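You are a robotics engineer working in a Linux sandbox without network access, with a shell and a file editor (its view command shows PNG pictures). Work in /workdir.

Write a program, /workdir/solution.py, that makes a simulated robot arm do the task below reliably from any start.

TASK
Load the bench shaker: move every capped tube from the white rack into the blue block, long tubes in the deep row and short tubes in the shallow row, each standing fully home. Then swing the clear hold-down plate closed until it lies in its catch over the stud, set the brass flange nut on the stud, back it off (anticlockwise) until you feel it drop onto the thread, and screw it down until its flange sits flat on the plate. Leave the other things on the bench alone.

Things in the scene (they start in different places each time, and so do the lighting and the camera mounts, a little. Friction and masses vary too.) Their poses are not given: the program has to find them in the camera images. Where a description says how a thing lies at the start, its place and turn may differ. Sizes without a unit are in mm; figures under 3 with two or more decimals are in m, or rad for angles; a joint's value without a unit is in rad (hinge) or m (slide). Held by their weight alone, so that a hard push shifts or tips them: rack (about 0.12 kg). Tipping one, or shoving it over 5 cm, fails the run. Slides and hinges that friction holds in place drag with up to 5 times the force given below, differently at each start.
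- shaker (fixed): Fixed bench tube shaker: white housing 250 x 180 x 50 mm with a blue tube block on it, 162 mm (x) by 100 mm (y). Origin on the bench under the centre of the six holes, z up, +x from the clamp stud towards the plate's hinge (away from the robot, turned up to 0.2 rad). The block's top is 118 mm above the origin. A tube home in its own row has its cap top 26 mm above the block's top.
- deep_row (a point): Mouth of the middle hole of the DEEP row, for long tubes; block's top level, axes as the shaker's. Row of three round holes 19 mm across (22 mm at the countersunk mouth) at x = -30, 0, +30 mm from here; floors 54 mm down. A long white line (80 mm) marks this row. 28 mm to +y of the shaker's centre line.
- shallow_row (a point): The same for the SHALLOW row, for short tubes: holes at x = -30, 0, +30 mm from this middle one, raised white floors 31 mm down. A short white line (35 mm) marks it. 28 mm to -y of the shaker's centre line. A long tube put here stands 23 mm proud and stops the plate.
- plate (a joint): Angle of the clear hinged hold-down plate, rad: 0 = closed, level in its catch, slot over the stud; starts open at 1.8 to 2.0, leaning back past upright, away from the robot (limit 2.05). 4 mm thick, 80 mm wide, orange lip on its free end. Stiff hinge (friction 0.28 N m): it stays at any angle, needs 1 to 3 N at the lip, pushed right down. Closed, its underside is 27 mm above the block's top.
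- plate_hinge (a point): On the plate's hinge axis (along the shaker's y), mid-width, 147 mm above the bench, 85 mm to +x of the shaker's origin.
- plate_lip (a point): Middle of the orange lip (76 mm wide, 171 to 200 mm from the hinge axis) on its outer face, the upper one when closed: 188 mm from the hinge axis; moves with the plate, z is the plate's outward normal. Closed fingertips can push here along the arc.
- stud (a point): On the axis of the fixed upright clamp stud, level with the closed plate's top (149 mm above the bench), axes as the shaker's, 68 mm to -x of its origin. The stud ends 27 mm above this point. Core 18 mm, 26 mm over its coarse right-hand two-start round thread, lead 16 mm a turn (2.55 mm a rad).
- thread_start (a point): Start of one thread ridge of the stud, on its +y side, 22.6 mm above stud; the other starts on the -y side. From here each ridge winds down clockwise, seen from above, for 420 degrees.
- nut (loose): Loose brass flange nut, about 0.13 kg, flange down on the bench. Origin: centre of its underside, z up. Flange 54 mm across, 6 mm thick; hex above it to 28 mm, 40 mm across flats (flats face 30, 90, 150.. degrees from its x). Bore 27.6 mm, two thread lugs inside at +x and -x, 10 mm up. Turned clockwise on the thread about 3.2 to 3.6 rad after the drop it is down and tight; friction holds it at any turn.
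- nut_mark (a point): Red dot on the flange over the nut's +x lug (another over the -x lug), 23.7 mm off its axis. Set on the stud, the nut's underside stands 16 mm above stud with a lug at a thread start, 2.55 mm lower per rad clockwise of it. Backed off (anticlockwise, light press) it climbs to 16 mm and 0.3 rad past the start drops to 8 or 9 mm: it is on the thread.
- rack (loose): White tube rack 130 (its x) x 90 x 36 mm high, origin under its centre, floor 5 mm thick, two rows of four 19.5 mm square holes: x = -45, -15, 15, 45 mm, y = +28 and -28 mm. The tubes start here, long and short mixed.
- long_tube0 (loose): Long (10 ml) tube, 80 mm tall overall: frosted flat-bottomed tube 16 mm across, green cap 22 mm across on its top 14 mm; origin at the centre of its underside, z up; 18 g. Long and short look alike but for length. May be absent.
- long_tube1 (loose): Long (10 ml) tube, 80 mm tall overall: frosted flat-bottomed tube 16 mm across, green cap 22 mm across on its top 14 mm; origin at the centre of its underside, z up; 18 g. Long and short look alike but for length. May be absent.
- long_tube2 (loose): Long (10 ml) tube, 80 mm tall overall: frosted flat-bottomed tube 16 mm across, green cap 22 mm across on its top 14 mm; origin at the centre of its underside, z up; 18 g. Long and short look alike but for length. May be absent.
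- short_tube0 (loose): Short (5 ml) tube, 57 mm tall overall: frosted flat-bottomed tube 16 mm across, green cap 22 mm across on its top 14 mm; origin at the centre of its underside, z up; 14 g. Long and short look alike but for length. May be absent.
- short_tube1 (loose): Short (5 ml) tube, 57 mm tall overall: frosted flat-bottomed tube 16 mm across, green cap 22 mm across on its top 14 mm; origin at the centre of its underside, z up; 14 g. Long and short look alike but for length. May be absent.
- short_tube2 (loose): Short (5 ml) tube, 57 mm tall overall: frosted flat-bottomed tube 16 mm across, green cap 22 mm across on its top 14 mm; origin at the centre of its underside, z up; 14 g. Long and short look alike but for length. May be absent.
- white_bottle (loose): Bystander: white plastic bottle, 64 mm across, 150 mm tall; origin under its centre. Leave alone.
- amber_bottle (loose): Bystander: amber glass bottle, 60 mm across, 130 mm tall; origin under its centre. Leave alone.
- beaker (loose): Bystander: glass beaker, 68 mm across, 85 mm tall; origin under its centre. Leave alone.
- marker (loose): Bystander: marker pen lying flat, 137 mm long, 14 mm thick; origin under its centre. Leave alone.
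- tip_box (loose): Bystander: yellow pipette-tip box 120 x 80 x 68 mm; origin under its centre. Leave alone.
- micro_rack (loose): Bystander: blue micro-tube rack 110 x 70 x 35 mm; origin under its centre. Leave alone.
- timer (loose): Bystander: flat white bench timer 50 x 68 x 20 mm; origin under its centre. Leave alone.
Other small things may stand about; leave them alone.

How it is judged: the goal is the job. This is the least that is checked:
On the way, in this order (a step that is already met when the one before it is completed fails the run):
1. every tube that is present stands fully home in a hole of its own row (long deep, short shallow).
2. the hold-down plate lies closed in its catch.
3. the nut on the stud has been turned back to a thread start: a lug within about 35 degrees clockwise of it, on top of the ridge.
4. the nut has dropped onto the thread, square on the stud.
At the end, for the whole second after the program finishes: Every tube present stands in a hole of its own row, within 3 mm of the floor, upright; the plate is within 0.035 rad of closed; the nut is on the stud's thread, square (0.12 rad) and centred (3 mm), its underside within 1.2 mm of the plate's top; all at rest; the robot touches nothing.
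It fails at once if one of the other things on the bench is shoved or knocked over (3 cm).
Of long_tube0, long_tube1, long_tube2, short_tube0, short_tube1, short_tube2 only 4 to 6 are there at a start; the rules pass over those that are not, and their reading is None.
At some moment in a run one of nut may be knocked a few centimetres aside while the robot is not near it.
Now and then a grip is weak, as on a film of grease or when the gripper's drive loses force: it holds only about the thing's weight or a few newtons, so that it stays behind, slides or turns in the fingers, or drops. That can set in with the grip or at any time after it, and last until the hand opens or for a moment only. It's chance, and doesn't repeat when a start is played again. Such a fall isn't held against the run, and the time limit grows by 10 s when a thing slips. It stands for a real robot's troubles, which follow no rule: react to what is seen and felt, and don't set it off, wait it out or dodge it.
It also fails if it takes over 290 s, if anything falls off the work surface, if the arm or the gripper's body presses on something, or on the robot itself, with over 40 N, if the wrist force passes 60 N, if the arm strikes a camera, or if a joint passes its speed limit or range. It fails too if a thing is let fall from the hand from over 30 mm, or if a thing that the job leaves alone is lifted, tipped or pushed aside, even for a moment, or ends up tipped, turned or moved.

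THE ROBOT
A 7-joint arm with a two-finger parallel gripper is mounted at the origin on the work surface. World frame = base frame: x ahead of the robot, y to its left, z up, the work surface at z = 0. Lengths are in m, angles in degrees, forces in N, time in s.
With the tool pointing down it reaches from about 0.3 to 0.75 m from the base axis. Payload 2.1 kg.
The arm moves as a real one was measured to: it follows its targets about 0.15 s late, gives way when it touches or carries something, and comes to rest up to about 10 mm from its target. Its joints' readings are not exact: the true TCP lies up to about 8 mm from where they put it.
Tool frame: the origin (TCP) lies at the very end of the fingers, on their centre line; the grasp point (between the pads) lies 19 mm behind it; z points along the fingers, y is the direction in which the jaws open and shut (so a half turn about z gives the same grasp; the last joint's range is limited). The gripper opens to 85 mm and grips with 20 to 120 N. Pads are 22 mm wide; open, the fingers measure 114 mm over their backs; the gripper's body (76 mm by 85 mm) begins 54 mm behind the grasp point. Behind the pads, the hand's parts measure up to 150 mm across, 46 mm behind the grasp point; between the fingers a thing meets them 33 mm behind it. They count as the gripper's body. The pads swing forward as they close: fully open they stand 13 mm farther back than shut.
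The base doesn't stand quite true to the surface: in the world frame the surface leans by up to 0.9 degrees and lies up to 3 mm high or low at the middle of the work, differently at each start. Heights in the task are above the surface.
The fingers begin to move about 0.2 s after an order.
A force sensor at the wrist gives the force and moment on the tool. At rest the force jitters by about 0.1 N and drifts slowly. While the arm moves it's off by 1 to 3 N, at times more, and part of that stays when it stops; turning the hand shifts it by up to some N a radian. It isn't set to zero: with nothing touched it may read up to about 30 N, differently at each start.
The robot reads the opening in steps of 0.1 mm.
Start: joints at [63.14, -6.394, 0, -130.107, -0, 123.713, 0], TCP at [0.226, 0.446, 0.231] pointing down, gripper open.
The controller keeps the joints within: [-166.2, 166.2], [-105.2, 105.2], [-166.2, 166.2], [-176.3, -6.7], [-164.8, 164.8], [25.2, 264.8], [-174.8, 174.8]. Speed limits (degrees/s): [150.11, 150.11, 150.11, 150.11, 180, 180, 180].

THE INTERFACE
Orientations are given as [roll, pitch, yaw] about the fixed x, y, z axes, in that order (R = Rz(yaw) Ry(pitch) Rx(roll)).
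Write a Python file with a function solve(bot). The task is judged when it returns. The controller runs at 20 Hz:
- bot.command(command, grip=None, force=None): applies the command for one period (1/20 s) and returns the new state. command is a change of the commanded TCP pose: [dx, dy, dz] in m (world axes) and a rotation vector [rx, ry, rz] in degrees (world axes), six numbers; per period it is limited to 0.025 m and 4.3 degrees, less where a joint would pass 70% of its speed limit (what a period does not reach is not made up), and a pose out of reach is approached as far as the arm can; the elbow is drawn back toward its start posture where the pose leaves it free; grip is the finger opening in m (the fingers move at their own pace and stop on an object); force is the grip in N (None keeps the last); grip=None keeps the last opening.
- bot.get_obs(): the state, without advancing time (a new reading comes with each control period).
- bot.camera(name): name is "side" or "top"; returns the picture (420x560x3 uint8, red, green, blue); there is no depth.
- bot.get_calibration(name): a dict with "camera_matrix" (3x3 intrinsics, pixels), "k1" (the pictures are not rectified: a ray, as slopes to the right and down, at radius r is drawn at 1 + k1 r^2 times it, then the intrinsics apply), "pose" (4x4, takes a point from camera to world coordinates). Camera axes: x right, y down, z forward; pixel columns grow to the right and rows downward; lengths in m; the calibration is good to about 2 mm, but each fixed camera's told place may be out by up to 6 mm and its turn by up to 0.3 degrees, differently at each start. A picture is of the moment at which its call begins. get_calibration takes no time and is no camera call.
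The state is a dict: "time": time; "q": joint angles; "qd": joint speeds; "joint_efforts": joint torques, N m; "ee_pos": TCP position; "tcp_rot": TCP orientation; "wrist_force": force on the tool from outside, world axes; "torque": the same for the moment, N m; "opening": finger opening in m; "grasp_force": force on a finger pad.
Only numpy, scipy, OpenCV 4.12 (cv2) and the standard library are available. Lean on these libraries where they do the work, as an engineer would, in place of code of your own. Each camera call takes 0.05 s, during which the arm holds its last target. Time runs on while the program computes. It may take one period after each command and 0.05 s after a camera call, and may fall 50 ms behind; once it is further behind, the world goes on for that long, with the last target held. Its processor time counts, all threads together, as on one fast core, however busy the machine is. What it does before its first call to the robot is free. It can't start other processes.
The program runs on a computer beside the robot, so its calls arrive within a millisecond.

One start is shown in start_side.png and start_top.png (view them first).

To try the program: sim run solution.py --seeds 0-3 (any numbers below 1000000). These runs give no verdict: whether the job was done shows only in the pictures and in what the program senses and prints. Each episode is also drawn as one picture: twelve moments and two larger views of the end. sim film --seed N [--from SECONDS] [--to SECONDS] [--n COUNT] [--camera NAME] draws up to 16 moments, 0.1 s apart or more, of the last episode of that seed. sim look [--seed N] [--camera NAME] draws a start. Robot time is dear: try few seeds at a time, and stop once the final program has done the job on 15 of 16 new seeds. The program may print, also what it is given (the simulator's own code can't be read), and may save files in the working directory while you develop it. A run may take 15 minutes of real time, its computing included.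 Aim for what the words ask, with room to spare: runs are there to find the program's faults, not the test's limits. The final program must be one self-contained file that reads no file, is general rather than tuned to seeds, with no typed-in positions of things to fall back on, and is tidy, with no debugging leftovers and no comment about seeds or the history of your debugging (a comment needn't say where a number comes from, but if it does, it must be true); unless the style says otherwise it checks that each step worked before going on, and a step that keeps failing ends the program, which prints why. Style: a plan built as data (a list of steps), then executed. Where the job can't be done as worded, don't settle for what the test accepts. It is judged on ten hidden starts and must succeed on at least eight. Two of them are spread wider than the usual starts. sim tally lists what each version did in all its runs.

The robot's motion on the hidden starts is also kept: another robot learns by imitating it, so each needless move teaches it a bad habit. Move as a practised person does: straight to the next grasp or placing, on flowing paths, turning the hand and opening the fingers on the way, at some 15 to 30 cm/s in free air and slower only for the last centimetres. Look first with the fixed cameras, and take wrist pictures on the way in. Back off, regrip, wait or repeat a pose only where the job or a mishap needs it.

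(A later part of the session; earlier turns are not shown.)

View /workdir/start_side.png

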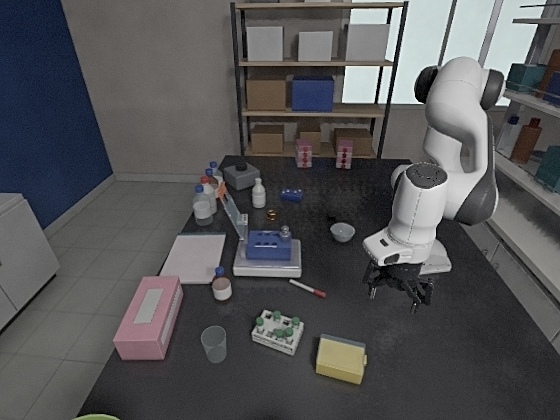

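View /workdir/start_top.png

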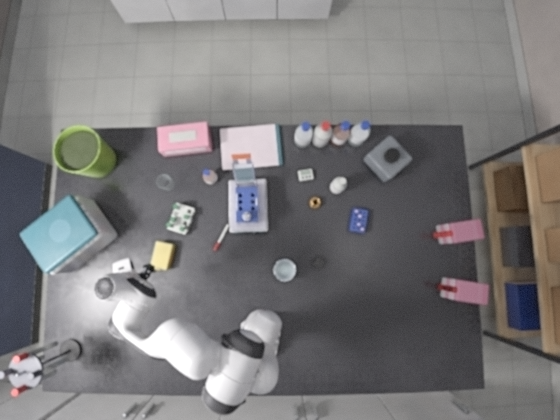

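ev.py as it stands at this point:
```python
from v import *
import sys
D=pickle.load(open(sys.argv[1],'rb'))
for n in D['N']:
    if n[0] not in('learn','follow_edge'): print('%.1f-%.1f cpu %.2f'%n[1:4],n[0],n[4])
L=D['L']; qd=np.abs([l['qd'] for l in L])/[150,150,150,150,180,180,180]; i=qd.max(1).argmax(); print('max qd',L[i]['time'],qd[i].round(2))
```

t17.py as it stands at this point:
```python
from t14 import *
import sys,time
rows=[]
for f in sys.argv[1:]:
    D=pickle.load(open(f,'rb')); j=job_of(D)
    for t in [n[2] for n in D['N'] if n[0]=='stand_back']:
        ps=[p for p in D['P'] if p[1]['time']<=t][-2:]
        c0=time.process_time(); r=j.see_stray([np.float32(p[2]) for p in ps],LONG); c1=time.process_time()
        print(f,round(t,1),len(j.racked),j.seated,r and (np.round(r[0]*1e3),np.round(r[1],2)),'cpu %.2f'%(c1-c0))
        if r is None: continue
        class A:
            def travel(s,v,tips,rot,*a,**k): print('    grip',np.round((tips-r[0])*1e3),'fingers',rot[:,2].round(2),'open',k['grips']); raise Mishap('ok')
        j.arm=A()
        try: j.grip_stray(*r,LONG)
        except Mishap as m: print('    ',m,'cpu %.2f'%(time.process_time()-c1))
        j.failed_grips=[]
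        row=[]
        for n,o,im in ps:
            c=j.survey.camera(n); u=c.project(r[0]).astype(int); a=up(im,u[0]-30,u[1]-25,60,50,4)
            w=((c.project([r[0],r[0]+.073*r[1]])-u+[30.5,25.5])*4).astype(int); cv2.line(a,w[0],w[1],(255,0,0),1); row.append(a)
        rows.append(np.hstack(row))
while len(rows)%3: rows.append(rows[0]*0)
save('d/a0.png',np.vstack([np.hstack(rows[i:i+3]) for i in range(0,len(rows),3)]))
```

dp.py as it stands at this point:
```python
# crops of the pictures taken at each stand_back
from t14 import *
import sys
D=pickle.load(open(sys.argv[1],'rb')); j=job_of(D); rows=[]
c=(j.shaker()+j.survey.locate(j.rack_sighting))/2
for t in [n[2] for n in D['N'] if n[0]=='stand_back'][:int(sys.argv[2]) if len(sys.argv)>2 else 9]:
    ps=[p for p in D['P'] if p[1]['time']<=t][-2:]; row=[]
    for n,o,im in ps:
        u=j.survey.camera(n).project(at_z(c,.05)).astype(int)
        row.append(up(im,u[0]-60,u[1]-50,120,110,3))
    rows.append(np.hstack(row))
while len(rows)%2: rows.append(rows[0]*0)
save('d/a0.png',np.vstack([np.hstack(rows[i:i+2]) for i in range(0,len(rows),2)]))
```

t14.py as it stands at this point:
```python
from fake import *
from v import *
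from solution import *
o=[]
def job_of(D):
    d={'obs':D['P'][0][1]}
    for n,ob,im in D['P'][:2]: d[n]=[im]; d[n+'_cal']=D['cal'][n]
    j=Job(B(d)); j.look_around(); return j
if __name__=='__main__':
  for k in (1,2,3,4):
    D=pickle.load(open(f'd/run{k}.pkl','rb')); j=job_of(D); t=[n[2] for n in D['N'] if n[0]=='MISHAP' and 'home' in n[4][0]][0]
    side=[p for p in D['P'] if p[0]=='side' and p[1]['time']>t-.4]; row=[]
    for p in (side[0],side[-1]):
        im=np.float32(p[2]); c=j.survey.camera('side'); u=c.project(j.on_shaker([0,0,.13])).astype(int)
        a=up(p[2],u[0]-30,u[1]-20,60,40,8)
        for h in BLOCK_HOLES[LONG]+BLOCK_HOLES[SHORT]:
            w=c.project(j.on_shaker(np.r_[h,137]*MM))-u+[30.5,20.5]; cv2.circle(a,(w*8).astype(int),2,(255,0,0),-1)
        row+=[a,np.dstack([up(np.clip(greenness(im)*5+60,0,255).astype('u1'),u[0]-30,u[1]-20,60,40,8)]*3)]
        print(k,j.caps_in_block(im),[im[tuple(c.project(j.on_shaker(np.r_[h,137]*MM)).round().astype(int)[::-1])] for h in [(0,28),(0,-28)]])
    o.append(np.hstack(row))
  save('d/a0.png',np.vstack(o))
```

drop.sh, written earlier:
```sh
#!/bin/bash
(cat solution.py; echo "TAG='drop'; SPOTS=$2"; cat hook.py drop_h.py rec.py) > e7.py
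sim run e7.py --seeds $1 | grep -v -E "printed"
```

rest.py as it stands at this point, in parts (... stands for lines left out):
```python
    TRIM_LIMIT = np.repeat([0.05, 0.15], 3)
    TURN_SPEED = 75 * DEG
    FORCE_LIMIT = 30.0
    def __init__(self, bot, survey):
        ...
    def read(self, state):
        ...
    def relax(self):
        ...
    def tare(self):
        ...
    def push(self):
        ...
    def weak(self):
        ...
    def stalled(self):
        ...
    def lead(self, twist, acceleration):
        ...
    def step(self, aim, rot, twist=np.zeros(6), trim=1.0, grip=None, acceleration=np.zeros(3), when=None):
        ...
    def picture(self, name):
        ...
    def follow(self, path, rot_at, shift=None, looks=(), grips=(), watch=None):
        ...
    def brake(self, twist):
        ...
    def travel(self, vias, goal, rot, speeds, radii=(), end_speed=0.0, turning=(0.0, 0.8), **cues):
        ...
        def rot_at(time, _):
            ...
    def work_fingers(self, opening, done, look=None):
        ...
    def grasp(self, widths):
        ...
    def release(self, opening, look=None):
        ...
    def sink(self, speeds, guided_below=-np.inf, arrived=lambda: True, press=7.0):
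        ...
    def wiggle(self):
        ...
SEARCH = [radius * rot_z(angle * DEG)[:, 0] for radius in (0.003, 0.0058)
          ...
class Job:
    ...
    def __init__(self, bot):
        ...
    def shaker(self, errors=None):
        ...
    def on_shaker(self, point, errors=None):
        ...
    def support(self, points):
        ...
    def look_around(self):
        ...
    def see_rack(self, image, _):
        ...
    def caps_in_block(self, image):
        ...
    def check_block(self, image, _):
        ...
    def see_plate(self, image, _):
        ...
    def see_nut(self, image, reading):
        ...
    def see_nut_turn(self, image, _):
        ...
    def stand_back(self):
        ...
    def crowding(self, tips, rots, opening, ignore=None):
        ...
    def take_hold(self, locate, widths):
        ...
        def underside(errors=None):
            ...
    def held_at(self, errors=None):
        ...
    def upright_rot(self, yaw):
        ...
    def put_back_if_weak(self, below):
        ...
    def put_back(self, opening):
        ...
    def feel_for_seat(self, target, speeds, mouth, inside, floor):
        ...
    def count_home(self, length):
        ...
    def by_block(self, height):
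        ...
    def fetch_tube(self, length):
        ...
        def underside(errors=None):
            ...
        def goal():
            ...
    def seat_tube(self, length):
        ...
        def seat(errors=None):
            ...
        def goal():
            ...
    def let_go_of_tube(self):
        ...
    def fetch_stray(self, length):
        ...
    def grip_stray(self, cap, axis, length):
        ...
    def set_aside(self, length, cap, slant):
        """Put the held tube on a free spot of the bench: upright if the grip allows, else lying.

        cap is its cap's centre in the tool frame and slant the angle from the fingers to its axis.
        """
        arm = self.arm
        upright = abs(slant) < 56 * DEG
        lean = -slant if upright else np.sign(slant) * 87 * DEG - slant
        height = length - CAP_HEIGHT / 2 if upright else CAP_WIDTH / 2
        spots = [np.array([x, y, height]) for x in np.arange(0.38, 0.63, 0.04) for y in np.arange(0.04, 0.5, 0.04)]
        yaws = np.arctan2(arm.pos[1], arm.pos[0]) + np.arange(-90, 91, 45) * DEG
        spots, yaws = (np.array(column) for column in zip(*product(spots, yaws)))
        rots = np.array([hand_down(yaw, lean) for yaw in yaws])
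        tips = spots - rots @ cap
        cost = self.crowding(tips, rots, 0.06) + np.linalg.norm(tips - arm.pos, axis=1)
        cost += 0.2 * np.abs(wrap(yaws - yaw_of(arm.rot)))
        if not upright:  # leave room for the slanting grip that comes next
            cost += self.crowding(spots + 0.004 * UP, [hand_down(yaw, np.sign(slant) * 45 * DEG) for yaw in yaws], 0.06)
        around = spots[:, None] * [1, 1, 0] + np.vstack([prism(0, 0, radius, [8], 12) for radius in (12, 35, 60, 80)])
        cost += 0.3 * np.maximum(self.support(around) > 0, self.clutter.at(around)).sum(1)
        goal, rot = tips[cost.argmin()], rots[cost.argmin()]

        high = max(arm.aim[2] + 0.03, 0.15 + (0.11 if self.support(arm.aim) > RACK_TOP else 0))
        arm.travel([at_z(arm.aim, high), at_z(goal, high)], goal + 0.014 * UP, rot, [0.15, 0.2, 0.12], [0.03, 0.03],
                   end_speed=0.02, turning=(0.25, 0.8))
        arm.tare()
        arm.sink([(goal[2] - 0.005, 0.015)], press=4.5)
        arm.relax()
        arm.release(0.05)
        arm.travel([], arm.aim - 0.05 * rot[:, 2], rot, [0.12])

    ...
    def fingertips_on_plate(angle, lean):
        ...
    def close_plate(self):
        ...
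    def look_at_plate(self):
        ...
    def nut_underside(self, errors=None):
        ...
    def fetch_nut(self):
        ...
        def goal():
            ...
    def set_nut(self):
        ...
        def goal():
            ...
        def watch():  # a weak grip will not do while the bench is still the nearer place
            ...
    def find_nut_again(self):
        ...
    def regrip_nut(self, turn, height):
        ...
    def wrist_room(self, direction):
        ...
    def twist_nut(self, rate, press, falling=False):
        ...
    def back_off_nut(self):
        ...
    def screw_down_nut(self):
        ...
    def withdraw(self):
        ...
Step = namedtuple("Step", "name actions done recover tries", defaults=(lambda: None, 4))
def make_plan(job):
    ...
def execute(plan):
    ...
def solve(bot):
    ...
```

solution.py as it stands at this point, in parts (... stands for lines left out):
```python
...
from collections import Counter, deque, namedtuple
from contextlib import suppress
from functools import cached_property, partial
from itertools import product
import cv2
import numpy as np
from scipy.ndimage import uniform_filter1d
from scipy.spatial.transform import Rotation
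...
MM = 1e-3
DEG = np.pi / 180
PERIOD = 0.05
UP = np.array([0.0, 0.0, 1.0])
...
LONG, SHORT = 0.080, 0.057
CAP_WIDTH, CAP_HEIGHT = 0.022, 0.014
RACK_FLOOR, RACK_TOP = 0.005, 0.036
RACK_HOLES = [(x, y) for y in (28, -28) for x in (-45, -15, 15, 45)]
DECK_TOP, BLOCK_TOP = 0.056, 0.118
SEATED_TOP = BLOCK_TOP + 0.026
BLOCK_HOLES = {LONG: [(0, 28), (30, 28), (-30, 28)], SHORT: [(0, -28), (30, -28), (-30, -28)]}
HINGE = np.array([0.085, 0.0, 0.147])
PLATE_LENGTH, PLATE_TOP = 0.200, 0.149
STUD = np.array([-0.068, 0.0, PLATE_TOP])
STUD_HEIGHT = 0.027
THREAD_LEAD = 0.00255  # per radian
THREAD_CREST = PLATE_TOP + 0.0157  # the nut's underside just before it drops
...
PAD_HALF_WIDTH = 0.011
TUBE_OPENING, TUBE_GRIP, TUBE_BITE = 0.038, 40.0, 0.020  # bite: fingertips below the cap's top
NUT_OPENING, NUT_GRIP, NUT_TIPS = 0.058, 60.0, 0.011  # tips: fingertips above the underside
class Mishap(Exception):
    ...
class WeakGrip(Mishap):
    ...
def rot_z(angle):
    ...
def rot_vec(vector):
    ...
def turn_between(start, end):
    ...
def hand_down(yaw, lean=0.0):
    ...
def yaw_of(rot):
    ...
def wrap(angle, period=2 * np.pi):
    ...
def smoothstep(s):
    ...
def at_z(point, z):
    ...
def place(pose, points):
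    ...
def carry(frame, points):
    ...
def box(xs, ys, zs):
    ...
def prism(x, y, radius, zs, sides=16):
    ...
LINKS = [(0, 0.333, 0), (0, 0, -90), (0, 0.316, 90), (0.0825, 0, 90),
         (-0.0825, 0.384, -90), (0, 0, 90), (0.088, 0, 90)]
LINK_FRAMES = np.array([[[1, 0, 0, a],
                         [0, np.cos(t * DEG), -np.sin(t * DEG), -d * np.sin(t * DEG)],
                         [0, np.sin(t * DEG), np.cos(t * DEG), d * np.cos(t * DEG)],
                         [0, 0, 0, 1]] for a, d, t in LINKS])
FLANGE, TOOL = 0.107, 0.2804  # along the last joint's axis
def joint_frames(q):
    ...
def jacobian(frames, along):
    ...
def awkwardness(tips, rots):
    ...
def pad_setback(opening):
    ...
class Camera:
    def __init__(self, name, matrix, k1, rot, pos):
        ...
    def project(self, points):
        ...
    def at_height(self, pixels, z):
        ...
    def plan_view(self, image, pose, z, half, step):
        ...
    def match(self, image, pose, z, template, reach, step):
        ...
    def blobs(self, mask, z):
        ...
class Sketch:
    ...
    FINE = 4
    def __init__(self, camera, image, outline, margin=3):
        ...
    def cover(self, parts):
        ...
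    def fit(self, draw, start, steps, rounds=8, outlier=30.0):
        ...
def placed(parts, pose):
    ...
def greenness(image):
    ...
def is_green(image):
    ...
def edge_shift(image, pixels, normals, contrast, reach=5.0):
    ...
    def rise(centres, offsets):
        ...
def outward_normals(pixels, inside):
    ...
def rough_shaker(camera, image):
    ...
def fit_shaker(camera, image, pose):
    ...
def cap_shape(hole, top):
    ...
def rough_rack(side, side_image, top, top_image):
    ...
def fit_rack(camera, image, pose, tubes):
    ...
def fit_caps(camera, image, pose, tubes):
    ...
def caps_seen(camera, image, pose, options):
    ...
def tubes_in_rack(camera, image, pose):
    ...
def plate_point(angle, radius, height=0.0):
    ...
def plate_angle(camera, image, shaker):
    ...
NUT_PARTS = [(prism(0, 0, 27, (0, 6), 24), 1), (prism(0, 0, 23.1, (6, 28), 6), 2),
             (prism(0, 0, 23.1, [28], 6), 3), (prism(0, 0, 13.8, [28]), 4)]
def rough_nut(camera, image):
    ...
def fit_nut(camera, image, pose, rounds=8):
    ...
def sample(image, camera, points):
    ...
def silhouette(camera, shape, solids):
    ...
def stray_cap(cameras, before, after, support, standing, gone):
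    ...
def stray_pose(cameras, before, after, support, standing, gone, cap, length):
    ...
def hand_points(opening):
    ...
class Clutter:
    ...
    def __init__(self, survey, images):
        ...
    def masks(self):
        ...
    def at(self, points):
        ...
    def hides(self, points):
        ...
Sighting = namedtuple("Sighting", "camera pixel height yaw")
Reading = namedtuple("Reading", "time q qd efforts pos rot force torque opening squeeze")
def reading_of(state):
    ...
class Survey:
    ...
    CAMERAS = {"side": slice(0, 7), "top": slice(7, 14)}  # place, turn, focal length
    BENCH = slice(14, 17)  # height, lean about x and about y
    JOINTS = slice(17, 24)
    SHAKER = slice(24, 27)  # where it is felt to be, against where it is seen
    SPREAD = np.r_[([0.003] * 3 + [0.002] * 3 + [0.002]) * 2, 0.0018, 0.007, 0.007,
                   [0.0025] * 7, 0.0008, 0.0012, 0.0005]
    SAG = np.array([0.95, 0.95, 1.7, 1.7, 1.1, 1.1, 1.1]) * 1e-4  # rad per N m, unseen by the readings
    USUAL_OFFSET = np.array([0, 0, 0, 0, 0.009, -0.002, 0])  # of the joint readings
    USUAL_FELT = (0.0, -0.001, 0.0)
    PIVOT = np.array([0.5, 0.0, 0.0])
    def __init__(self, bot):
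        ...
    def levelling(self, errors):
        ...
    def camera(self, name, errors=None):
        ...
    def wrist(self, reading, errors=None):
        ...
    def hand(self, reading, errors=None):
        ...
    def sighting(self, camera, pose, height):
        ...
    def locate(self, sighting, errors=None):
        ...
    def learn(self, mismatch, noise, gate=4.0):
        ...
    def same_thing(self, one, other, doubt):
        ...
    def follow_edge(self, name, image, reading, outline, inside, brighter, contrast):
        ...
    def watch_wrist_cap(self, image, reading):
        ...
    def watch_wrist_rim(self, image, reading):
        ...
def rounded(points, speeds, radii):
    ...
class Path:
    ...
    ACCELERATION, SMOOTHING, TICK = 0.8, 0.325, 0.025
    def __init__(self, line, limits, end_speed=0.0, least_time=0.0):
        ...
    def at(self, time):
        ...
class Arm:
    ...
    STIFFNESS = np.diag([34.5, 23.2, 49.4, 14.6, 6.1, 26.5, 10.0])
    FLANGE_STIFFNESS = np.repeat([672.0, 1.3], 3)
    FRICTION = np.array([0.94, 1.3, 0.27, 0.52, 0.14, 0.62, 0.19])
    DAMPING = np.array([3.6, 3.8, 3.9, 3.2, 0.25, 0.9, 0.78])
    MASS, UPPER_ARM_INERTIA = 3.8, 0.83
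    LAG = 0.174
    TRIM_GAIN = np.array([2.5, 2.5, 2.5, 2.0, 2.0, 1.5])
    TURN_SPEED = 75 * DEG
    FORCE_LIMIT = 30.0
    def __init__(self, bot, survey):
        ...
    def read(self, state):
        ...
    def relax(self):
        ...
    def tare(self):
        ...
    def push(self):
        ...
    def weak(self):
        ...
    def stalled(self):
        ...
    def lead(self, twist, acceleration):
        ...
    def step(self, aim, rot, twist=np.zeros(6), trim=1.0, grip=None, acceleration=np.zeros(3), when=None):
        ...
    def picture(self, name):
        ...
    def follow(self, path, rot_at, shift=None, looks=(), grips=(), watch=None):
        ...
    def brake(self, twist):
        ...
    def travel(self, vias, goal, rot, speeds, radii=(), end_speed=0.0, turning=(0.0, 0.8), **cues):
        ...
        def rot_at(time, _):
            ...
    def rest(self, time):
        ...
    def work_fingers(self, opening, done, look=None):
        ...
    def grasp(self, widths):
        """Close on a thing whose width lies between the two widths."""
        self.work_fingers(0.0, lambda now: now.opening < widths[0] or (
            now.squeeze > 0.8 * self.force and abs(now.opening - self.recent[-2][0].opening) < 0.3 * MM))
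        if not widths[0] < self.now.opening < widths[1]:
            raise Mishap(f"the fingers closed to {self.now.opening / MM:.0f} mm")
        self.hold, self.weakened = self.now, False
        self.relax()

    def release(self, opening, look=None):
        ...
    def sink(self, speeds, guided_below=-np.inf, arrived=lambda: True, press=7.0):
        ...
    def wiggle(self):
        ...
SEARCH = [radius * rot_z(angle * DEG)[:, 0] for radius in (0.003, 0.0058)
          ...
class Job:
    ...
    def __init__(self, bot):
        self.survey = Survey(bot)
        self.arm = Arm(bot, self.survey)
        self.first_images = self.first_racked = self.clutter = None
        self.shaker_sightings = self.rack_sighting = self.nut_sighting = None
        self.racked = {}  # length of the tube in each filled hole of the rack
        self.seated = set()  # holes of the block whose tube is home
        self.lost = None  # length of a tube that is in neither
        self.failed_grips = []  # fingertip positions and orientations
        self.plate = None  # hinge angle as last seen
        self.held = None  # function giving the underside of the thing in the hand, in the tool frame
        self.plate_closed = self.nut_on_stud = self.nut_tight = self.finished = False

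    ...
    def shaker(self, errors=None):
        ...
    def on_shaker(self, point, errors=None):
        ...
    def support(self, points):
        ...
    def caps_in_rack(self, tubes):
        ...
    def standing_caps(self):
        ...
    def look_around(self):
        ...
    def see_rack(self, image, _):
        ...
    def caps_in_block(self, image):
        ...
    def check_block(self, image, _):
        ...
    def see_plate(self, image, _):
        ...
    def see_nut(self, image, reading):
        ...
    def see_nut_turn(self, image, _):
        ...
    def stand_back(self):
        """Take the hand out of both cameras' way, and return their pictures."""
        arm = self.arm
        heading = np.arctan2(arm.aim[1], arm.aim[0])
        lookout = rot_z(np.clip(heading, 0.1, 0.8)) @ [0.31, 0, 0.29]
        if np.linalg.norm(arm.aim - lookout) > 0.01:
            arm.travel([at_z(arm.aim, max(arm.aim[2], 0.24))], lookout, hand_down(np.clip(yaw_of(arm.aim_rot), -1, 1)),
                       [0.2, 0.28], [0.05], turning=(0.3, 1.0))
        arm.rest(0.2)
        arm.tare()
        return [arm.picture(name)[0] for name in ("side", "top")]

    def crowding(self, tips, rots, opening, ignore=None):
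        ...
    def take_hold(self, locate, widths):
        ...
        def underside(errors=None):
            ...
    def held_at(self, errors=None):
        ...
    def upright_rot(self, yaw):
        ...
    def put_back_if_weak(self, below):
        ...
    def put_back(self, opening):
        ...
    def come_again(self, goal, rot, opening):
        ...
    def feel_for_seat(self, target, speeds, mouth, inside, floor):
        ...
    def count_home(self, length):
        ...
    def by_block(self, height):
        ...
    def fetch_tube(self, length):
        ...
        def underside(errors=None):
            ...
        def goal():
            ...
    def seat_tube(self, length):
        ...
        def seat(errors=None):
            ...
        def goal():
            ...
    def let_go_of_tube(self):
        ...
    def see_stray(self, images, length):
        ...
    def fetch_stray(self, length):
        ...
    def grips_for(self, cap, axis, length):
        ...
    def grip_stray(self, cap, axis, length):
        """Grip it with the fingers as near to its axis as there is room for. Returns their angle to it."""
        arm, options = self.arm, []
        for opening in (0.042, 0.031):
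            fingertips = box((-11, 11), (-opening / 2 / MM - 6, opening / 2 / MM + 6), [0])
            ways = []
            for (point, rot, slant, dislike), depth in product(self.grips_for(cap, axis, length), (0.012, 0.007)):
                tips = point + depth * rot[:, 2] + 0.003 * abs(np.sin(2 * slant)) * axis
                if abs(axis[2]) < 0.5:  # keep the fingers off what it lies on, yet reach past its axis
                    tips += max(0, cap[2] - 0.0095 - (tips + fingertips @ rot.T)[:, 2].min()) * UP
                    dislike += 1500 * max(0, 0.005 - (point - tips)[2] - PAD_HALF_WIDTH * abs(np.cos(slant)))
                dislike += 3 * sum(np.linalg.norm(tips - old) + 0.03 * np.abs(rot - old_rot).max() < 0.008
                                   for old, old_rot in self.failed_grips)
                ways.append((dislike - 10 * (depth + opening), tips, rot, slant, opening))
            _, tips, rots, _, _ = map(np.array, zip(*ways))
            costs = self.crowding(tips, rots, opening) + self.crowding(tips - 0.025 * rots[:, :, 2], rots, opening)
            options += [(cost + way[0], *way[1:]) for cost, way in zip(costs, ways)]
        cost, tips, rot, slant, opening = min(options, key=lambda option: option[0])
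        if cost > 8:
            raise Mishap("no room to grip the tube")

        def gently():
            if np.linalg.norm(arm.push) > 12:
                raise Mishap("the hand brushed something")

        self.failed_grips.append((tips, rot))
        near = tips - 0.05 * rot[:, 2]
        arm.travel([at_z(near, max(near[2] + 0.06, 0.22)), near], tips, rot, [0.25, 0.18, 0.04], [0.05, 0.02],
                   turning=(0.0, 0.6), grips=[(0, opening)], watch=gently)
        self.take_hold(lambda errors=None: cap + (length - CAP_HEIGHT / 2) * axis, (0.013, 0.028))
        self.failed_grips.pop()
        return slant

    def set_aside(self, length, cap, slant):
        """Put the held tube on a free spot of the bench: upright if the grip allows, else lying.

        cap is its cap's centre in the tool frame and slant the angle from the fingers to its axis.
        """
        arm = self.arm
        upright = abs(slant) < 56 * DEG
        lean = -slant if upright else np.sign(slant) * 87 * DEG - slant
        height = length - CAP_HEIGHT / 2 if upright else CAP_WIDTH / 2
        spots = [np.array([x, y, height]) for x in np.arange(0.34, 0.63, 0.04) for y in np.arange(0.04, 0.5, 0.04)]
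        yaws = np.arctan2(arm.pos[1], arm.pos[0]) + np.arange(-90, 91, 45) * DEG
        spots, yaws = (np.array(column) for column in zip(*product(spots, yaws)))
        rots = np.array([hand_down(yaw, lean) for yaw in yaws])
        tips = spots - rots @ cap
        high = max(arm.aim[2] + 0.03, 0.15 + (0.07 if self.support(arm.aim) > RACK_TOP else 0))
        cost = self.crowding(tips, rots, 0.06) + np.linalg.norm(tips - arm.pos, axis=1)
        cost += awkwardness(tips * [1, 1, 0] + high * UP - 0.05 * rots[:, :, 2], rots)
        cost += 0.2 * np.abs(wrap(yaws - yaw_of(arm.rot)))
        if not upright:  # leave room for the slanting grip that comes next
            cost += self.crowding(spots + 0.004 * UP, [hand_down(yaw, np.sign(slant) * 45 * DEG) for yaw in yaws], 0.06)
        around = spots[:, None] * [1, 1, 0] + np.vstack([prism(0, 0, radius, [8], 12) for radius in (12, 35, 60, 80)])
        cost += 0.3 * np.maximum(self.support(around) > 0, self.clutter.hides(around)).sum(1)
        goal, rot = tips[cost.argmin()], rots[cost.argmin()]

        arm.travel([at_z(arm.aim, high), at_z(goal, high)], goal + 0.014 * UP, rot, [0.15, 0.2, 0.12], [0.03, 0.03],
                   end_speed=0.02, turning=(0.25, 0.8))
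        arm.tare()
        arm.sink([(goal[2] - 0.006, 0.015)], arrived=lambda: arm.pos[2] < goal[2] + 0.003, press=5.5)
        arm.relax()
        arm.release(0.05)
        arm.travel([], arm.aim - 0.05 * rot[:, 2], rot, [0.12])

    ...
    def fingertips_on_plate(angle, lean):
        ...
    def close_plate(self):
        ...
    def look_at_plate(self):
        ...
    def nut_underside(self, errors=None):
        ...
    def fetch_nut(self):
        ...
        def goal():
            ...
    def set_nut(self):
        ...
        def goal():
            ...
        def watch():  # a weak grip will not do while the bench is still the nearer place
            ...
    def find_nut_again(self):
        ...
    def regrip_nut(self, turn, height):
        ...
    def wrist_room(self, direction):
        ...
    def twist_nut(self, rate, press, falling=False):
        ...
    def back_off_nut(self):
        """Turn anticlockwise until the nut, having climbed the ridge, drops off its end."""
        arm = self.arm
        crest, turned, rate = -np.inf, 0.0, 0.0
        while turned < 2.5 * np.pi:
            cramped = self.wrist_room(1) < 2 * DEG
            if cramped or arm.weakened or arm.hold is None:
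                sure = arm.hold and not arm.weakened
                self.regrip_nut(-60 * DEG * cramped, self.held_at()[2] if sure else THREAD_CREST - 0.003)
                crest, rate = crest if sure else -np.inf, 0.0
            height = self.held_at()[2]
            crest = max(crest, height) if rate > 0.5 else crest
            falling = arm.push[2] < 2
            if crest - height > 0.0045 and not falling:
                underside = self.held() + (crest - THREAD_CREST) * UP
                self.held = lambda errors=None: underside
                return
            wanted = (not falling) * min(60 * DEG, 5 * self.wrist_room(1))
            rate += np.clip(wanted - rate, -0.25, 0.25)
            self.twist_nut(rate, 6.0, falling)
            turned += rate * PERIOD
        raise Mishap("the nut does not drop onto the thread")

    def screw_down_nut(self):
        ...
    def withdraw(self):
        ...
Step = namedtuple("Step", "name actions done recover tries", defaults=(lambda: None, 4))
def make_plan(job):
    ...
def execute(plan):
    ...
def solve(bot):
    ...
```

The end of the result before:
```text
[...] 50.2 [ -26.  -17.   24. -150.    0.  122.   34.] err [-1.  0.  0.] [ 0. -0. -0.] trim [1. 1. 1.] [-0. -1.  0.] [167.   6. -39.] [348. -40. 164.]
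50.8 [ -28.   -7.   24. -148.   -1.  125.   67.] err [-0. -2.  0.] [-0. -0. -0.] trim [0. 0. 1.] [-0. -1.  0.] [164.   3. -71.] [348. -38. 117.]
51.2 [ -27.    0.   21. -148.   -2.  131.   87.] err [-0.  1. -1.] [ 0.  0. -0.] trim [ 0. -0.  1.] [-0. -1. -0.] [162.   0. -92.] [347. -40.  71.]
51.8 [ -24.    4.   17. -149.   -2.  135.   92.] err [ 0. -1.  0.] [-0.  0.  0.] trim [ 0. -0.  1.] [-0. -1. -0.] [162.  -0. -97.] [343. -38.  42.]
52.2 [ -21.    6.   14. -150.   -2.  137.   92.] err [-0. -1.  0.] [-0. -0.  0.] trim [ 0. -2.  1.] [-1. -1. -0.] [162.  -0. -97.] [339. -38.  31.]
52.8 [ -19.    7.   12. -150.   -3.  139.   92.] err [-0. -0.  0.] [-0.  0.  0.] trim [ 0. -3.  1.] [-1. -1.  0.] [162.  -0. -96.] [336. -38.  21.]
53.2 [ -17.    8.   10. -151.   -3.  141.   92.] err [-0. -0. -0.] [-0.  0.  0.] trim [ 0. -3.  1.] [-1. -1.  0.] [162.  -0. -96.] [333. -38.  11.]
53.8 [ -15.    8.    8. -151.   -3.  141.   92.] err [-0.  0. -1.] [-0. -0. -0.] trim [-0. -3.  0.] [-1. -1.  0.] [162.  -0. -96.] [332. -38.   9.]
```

```bash
cd /workdir && sim film --seed 9 --from 43.9 --to 45.4 --n 4 --camera side | tail -1; python3 -c "
import cv2,glob,os
f=max(glob.glob('pics/part*'),key=os.path.getmtime); im=cv2.imread(f); print(f,im.shape)"
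```

```text
picture: /workdir/pics/part_4_9.png
pics/part_4_9.png (900, 1200, 3)
```

```bash
cd /workdir && python3 -c "
import cv2,numpy as np
im=cv2.imread('pics/part_4_9.png')
cv2.imwrite('d/a0.png',np.hstack([cv2.resize(im[y+210:y+310,x+320:x+400],None,fx=4.5,fy=4.5,interpolation=cv2.INTER_CUBIC) for y in (0,450) for x in (0,600)]))"
```

View /workdir/d/a0.png

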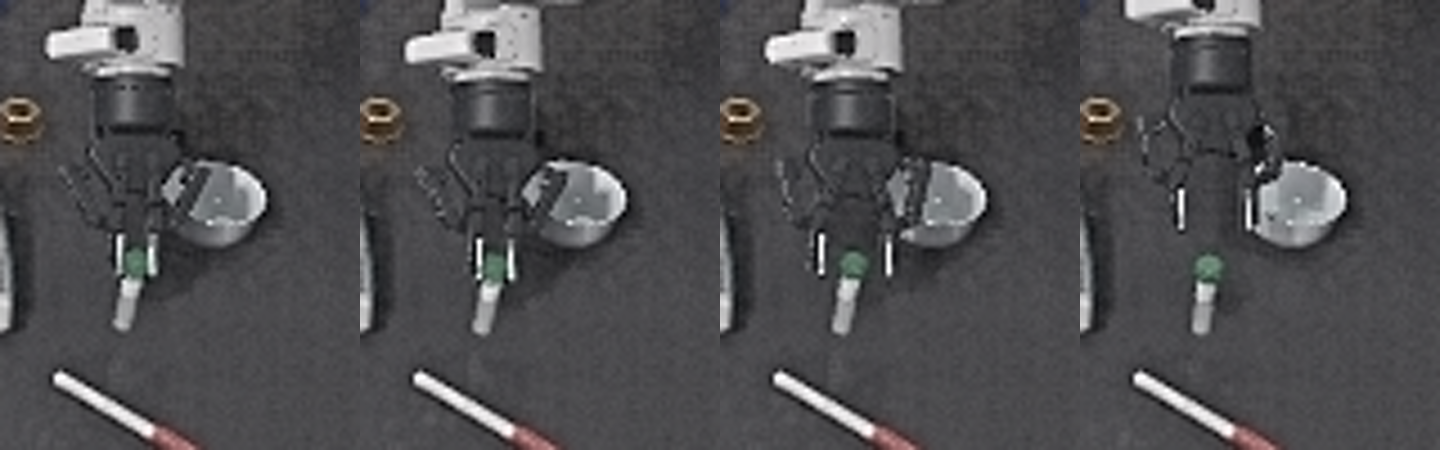

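```bash
cd /workdir && sim film --seed 9 --from 45.1 --to 46.0 --n 4 --camera side | tail -1; python3 -c "
import cv2,numpy as np
im=cv2.imread('pics/part_5_9.png')
cv2.imwrite('d/a0.png',np.hstack([cv2.resize(im[y+210:y+310,x+320:x+400],None,fx=4.5,fy=4.5,interpolation=cv2.INTER_CUBIC) for y in (0,450) for x in (0,600)]))"
```

View /workdir/d/a0.png

```text
picture: /workdir/pics/part_5_9.png
```

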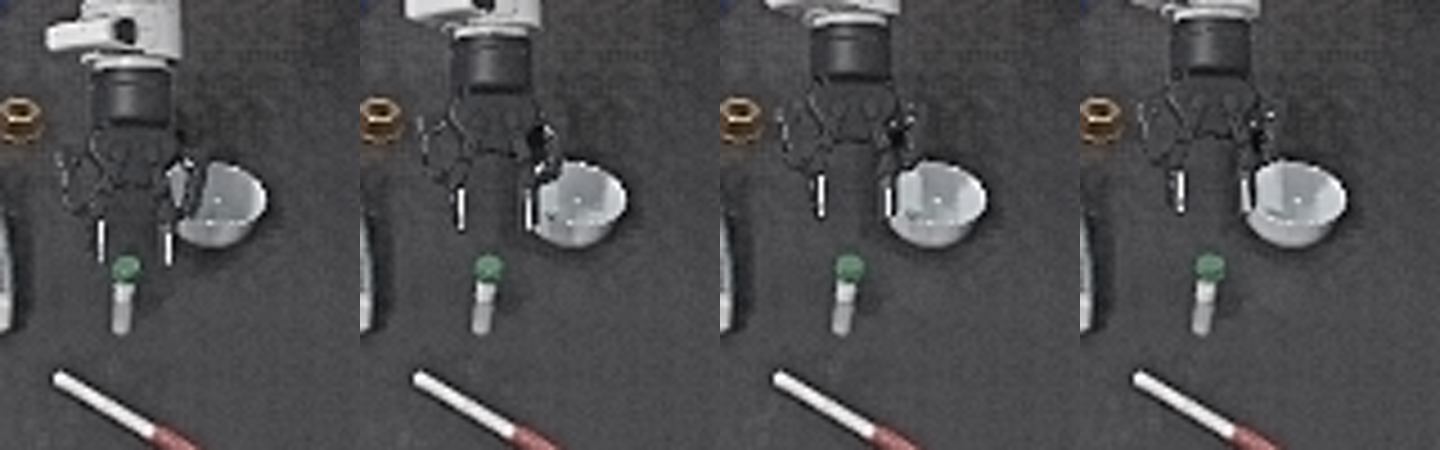

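```bash
cd /workdir && python3 - <<'E'
s=open('solution.py').read()
def rep(a,b,n=1):
    global s
    assert s.count(a)==n,(a,s.count(a)); s=s.replace(a,b)
def between(a,b,new):
    global s
    i=s.index(a); j=s.index(b,i); s=s[:i]+new+s[j:]
between('''        """Take the hand out of both''',"        arm.rest(0.2)",'''        """Take the hand to where it started, out of both cameras' way, and return their pictures."""
        arm, (lookout, rot) = self.arm, self.lookout
        if np.linalg.norm(arm.aim - lookout) > 0.01:
            arm.travel([at_z(arm.aim, max(arm.aim[2], 0.24))], lookout, hand_down(yaw_of(rot)), [0.2, 0.28], [0.05],
                       turning=(0.15, 0.8))
''')
rep("        self.first_images = self.first_racked = self.clutter = None\n","        self.lookout = self.arm.pos, self.arm.rot\n        self.first_images = self.first_racked = self.clutter = None\n")
rep("""            raise Mishap(f"the fingers closed to {self.now.opening / MM:.0f} mm")
""","""            width = self.now.opening
            self.release(widths[1] + 0.01)
            raise Mishap(f"the fingers closed to {width / MM:.0f} mm")
""")
rep("(0.013, 0.028))","(0.009, 0.028))")
rep("""        arm.travel([at_z(near, max(near[2] + 0.06, 0.22)), near], tips, rot, [0.25, 0.18, 0.04], [0.05, 0.02],
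                   turning=(0.0, 0.6), grips=[(0, opening)], watch=gently)
""","""        over = at_z(near, max(near[2] + 0.06, 0.21))
        if slant:  # turn on the way and lean only there, or the elbow swings far out
            arm.travel([], over, hand_down(yaw_of(rot)), [0.25], turning=(0.0, 1.0))
            arm.tare()
        arm.travel([over, near], tips, rot, [0.25, 0.15, 0.04], [0.05, 0.02], turning=(0.0, 0.6), grips=[(0, opening)],
                   watch=gently)
""")
rep("np.arange(0.34, 0.63, 0.04)","np.arange(0.38, 0.63, 0.04)")
rep("cost += 0.2 * np.abs(wrap(yaws - yaw_of(arm.rot)))","cost += 0.2 * np.abs(wrap(yaws - yaw_of(arm.rot))) + 5 * np.maximum(0.5 - np.hypot(*tips.T[:2]), 0)")
open('solution.py','w').write(s)
E
./drop.sh 9 "[('s',-0.03,0.074,0)]"; ./drop.sh 7 "[('s',-0.035,0.0,0)]"; python3 ev.py d/drop9.pkl | grep -v see_rack; python3 ev.py d/drop7.pkl| grep -v see_rack; python3 t17.py d/drop9.pkl d/drop7.pkl >/dev/null
```

```text
seed 9: ran (59.13 s, 0.63 s of it while the program computed)
  peaks (forces smoothed over 0.04 s; joint_speed as a share of its limit): {'wrist_N': 10.02, 'joint_speed': 0.63}
    laid at [543.1, 59.2, 74.0]
      t=7.17 move long tube 1: test
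      stray ([623.0, 68.5, 59.5], [-1.0, 0.05, 0.05])
      stray ([378.4, 276.8, 11.0], [-0.1, 0.99, -0.05])
      stray ([378.9, 320.4, 73.0], [-0.0, -0.0, -1.0])
      t=46.26 move long tube 1: the grip is weak
      stray ([378.0, 318.6, 73.0], [-0.0, -0.0, -1.0])
    The shaker is loaded and clamped.
    saved d/drop9.pkl
seed 9 drawn, picture: /workdir/pics/film_59_9.png
1 run
seed 7: ran (52.31 s, 0.41 s of it while the program computed)
  peaks (forces smoothed over 0.04 s; joint_speed as a share of its limit): {'wrist_N': 14.8, 'joint_speed': 0.45}
    laid at [518.1, 58.9, 136.0]
      t=6.80 move long tube 1: test
      stray ([612.4, 52.4, 129.0], [-1.0, 0.05, -0.05])
      stray ([459.2, 400.5, 11.0], [-0.74, 0.67, -0.05])
      stray ([496.2, 398.5, 73.0], [-0.0, -0.0, -1.0])
    The shaker is loaded and clamped.
    saved d/drop7.pkl
seed 7 drawn, picture: /workdir/pics/film_60_7.png
1 run
0.2-0.2 cpu 0.01 see_nut None
0.2-0.2 cpu 0.02 see_nut_turn None
0.0-0.2 cpu 0.24 look_around ({(-45, -28): 0.08, (15, -28): 0.057, (45, 28): 0.08, (-45, 28): 0.08, (-15, 28): 0.057, (45, -28): 0.057}, np.float64(1.9487234663133584), [581.4, -8.5, 116.0], [444.1, -261.2, -58.7])
2.5-2.8 cpu 0.02 take_hold (19.8, [0.1, 0.0, 59.4], 0.2)
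0.2-2.8 cpu 0.20 fetch_tube None
0.0-7.2 cpu 0.00 MISHAP ('test',)
7.2-10.2 cpu 0.19 stand_back None
15.3-15.7 cpu 0.02 take_hold (12.9, [-17.8, -0.0, -10.3], -1.5)
10.3-15.7 cpu 0.42 grip_stray None
20.4-21.4 cpu 0.06 sink (True, [-0.3, -0.4, 4.2])
15.7-22.8 cpu 0.55 set_aside None
22.8-27.8 cpu 0.29 stand_back None
32.2-32.7 cpu 0.03 take_hold (19.7, [41.7, 0.0, 44.1], 0.6)
27.9-32.7 cpu 0.31 grip_stray None
37.4-38.6 cpu 0.06 sink (True, [-0.0, 0.5, 4.3])
32.7-39.9 cpu 0.45 set_aside None
39.9-42.5 cpu 0.13 stand_back None
45.6-46.0 cpu 0.02 take_hold (19.8, [0.1, -0.0, 61.2], -0.3)
42.6-46.0 cpu 0.21 grip_stray None
7.2-46.0 cpu 2.94 fetch_tube None
0.0-46.3 cpu 0.00 MISHAP ('the grip is weak',)
46.3-46.7 cpu 0.02 sink (False, [-0.6, -0.8, -0.0])
46.3-47.0 cpu 0.04 put_back None
47.0-49.6 cpu 0.14 stand_back None
52.6-53.1 cpu 0.02 take_hold (19.8, [-0.1, -0.0, 61.3], -0.6)
49.6-53.1 cpu 0.24 grip_stray None
47.0-53.1 cpu 0.51 fetch_tube None
55.9-57.5 cpu 0.09 sink (True, [-0.7, -0.0, 3.3])
55.9-57.5 cpu 0.09 feel_for_seat (True, [1.1, 26.9, 64.5])
53.1-57.8 cpu 0.38 seat_tube None
max qd 30.4917 [0.04 0.17 0.1  0.01 0.62 0.01 0.63]
0.1-0.1 cpu 0.01 see_nut None
0.1-0.1 cpu 0.02 see_nut_turn None
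0.0-0.1 cpu 0.21 look_around ({(-45, -28): 0.057, (45, -28): 0.057, (45, 28): 0.08, (-45, 28): 0.08, (-15, 28): 0.057}, np.float64(1.8491273611555827), [554.4, 56.4, -103.9], [433.2, -291.9, -358.0])
2.6-2.9 cpu 0.01 take_hold (19.8, [-0.2, 0.0, 59.5], 0.3)
0.1-2.9 cpu 0.22 fetch_tube None
0.0-6.8 cpu 0.00 MISHAP ('test',)
6.8-9.6 cpu 0.17 stand_back None
14.4-14.9 cpu 0.03 take_hold (13.8, [-20.5, -0.0, -5.8], -0.0)
9.7-14.9 cpu 0.44 grip_stray None
19.6-20.6 cpu 0.05 sink (True, [-0.3, -0.7, 2.7])
14.9-22.0 cpu 0.51 set_aside None
22.0-25.6 cpu 0.23 stand_back None
30.6-31.1 cpu 0.02 take_hold (19.6, [-42.3, -0.0, 46.0], -1.9)
25.6-31.1 cpu 0.37 grip_stray None
35.7-36.9 cpu 0.08 sink (True, [-0.5, 0.0, 4.1])
31.1-38.2 cpu 0.54 set_aside None
38.2-42.6 cpu 0.28 stand_back None
46.0-46.5 cpu 0.03 take_hold (19.8, [0.2, -0.0, 61.2], -0.3)
42.7-46.5 cpu 0.28 grip_stray None
6.8-46.5 cpu 3.20 fetch_tube None
49.1-50.7 cpu 0.08 sink (True, [0.1, 0.4, 3.7])
49.1-50.7 cpu 0.08 feel_for_seat (True, [1.3, 26.7, 63.7])
46.5-51.0 cpu 0.34 seat_tube None
max qd 40.2417 [0.06 0.12 0.05 0.1  0.15 0.06 0.45]
Traceback (most recent call last):
  File "/workdir/t17.py", line 14, in <module>
    try: j.grip_stray(*r,LONG)
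         ~~~~~~~~~~~~^^^^^^^^^
  File "/workdir/solution.py", line 1344, in grip_stray
    arm.travel([], over, hand_down(yaw_of(rot)), [0.25], turning=(0.0, 1.0))
    ~~~~~~~~~~^^^^^^^^^^^^^^^^^^^^^^^^^^^^^^^^^^^^^^^^^^^^^^^^^^^^^^^^^^^^^^
  File "/workdir/t17.py", line 12, in travel
    def travel(s,v,tips,rot,*a,**k): print('    grip',np.round((tips-r[0])*1e3),'fingers',rot[:,2].round(2),'open',k['grips']); raise Mishap('ok')
                                                                                                                   ~^^^^^^^^^
KeyError: 'grips'
```

```bash
cd /workdir && python3 - <<'E'
s=open('solution.py').read()
def rep(a,b,n=1):
    global s
    assert s.count(a)==n,(a,s.count(a)); s=s.replace(a,b)
rep("""            crest = max(crest, height) if rate > 0.5 else crest
""","""            crest = max(crest, height) if rate > 0.5 and turned > 0.5 else crest  # only a real climb counts
""")
open('solution.py','w').write(s)
E
cat > nut_h.py <<'E'
# development only: staged mishaps with the plate and the nut
_c=Counter(); _follow=Arm.follow
_cp=Job.close_plate
def close_plate(self):
    _c['p']+=1; t0=None
    if _c['p']==1:
        def follow(A,path,rot_at,*a,**k):
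            if not a and not k:
                t=A.now.time
                def w():
                    if A.now.time>t+1.7: raise Mishap('test')
                k['watch']=w
            return _follow(A,path,rot_at,*a,**k)
        Arm.follow=follow
    try: _cp(self)
    finally: Arm.follow=_follow
Job.close_plate=close_plate
_fn=Job.fetch_nut; _sn=Job.see_nut
def fetch_nut(self):
    _c['f']+=1
    if _c['f']==1:
        self.see_nut(*self.arm.picture('top'))
        self.nut_sighting=self.nut_sighting._replace(pixel=self.nut_sighting.pixel+[5,6]); Job.see_nut=lambda *a:None
    try: _fn(self)
    finally: Job.see_nut=_sn
Job.fetch_nut=fetch_nut
_set=Job.set_nut
def set_nut(self):
    _c['s']+=1; arm=self.arm
    if _c['s']==1:
        rot=hand_down(0.4); g=self.on_shaker([-0.005,0.008,PLATE_TOP+0.006])-rot@self.held()
        arm.travel([at_z(arm.aim,0.23),at_z(g,0.23)],g,rot,[.25,.25,.1],[.04,.03],turning=(.3,.9)); arm.release(NUT_OPENING)
        arm.travel([],arm.aim+0.05*UP,rot,[.2]); raise Mishap('test')
    _set(self)
Job.set_nut=set_nut
_tw=Job.twist_nut
def twist_nut(self,rate,*a):
    k='b' if rate>=0 else 'd'; _c[k]+=1
    _tw(self,rate,*a)
    if _c[k]==(14 if k=='b' else 30): self.arm.weakened=True
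Job.twist_nut=twist_nut
_mp=make_plan
def make_plan(job): return _mp(job)[-4:]
E
(cat solution.py; echo "TAG='nut'"; cat hook.py nut_h.py rec.py) > e8.py; sim run e8.py --seeds 4 | grep -v printed; python3 ev.py d/nut4.pkl | grep -v see_nut
```

```text
seed 4: ran (37.57 s, 0.12 s of it while the program computed)
  peaks (forces smoothed over 0.04 s; joint_speed as a share of its limit): {'wrist_N': 15.31, 'joint_speed': 0.35}
      t=5.80 close the plate: test
      t=18.15 set the nut on the stud: the fingers closed to 30 mm
      t=31.70 set the nut on the stud: test
      t=34.85 set the nut on the stud: cannot see the nut
      t=35.20 set the nut on the stud: cannot see the nut
      t=35.55 set the nut on the stud: cannot see the nut
      t=35.90 set the nut on the stud: cannot see the nut
    Giving up: could not set the nut on the stud in 6 tries.
    saved d/nut4.pkl
seed 4 drawn, picture: /workdir/pics/film_61_4.png
1 run
0.0-0.1 cpu 0.21 look_around ({(45, -28): 0.08, (15, -28): 0.08, (45, 28): 0.057, (-45, 28): 0.057, (-15, 28): 0.057}, np.float64(1.925107080052651), [581.1, 13.3, -159.5], [476.9, -216.6, 290.9])
3.0-3.0 cpu 0.01 check_block None
0.0-5.8 cpu 0.00 MISHAP ('test',)
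5.9-8.8 cpu 0.17 stand_back None
10.8-10.8 cpu 0.01 check_block None
8.8-14.2 cpu 0.32 close_plate [-107.4, 0.7, 152.2]
0.0-18.1 cpu 0.00 MISHAP ('the fingers closed to 30 mm',)
18.1-22.8 cpu 0.21 stand_back None
27.1-27.4 cpu 0.02 take_hold (40.6, [0.1, -0.0, 11.6], -0.0)
22.8-27.4 cpu 0.28 fetch_nut 60
0.0-31.7 cpu 0.00 MISHAP ('test',)
31.7-34.8 cpu 0.18 stand_back None
0.0-34.9 cpu 0.00 MISHAP ('cannot see the nut',)
34.9-35.1 cpu 0.02 stand_back None
0.0-35.2 cpu 0.00 MISHAP ('cannot see the nut',)
35.2-35.5 cpu 0.02 stand_back None
0.0-35.5 cpu 0.00 MISHAP ('cannot see the nut',)
35.5-35.9 cpu 0.03 stand_back None
0.0-35.9 cpu 0.00 MISHAP ('cannot see the nut',)
35.9-36.2 cpu 0.03 stand_back None
max qd 15.35 [0.11 0.   0.14 0.01 0.01 0.02 0.32]
```

```bash
cd /workdir && python3 dp.py d/nut4.pkl 4
```

View /workdir/d/a0.png

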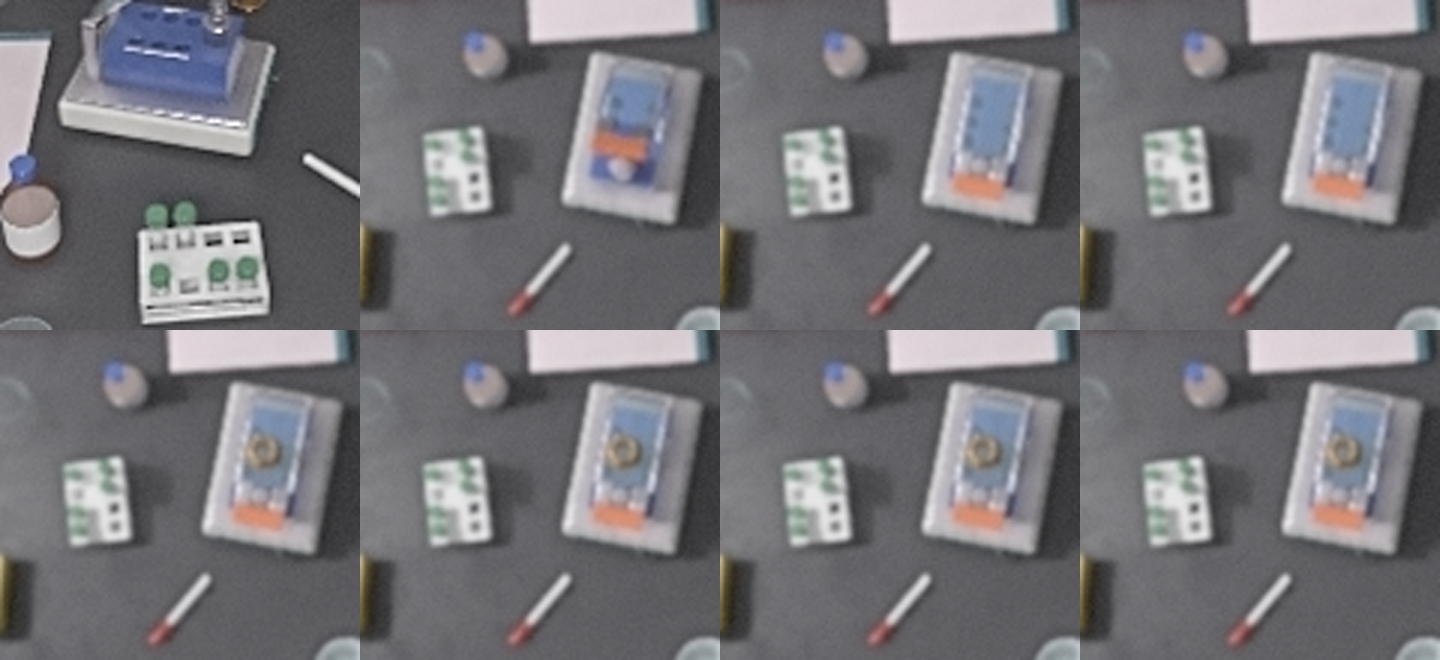

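```bash
cd /workdir && cat > t18.py <<'E'
from t14 import *
D=pickle.load(open('d/nut4.pkl','rb')); j=job_of(D); cam=j.survey.camera('top')
x, y = np.meshgrid(*[np.arange(-13, 14) * 3.0] * 2)
ring = cv2.GaussianBlur(np.float32((np.hypot(x, y) < 26) & (np.hypot(x, y) > 10)), (0, 0), 1.3)
def go(image,cam):
    red, green, blue = cv2.split(np.float32(image))
    brass = (red - blue > 22) & (green - blue > 11) & (red - green > 4) & (red - green < 1.6 * (green - blue))
    for c,a,_ in cam.blobs(brass,.015): print('   ',np.round(c[:2],3),round(a*1e6),round(cam.match(red-.5*blue,at_z(c,0),.015,ring,3,3*MM)[0],2))
go(D['P'][-1][2],cam)
u=cam.project(j.on_shaker([-0.005,.008,.17])).astype(int); print(D['P'][-1][2][u[1],u[0]-8:u[0]+9].T)
for s in range(12):
    d=pickle.load(open(f'd/start{s}.pkl','rb')); jj=Job(B(d)); print(s); go(d['top'][0],jj.survey.camera('top'))
E
python3 t18.py
```

```text
    [0.598 0.044] 493 0.49
    [0.606 0.015] 197 0.33
    [0.366 0.487] 13260 0.4
[[181 185 180 173 169 146 127 128 128 130 137 157 149 118 104 116 119]
 [176 180 172 162 155 133 116 120 122 123 127 146 139 112 104 123 130]
 [183 183 170 153 142 119 104 112 116 117 117 132 126 104 104 130 142]]
0
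    [ 0.576 -0.292] 3142 0.93
    [0.338 0.526] 9897 0.39
1
    [ 0.498 -0.334] 2647 0.92
2
    [ 0.446 -0.399] 3075 0.94
    [0.337 0.502] 12755 0.37
3
    [0.389 0.527] 13627 0.34
    [ 0.39  -0.313] 2609 0.95
4
    [ 0.474 -0.218] 2866 0.94
    [0.364 0.487] 13316 0.39
5
    [0.391 0.542] 12612 0.34
    [ 0.394 -0.383] 2873 0.94
6
    [ 0.511 -0.248] 2280 0.95
    [0.392 0.503] 12659 0.4
7
    [ 0.429 -0.294] 2920 0.96
    [0.363 0.526] 12462 0.37
8
    [ 0.447 -0.173] 2860 0.96
    [0.34  0.541] 7653 0.41
9
    [ 0.45 -0.26] 2808 0.96
    [0.358 0.488] 13095 0.36
10
    [ 0.539 -0.376] 3135 0.92
11
    [ 0.577 -0.345] 2731 0.93
```

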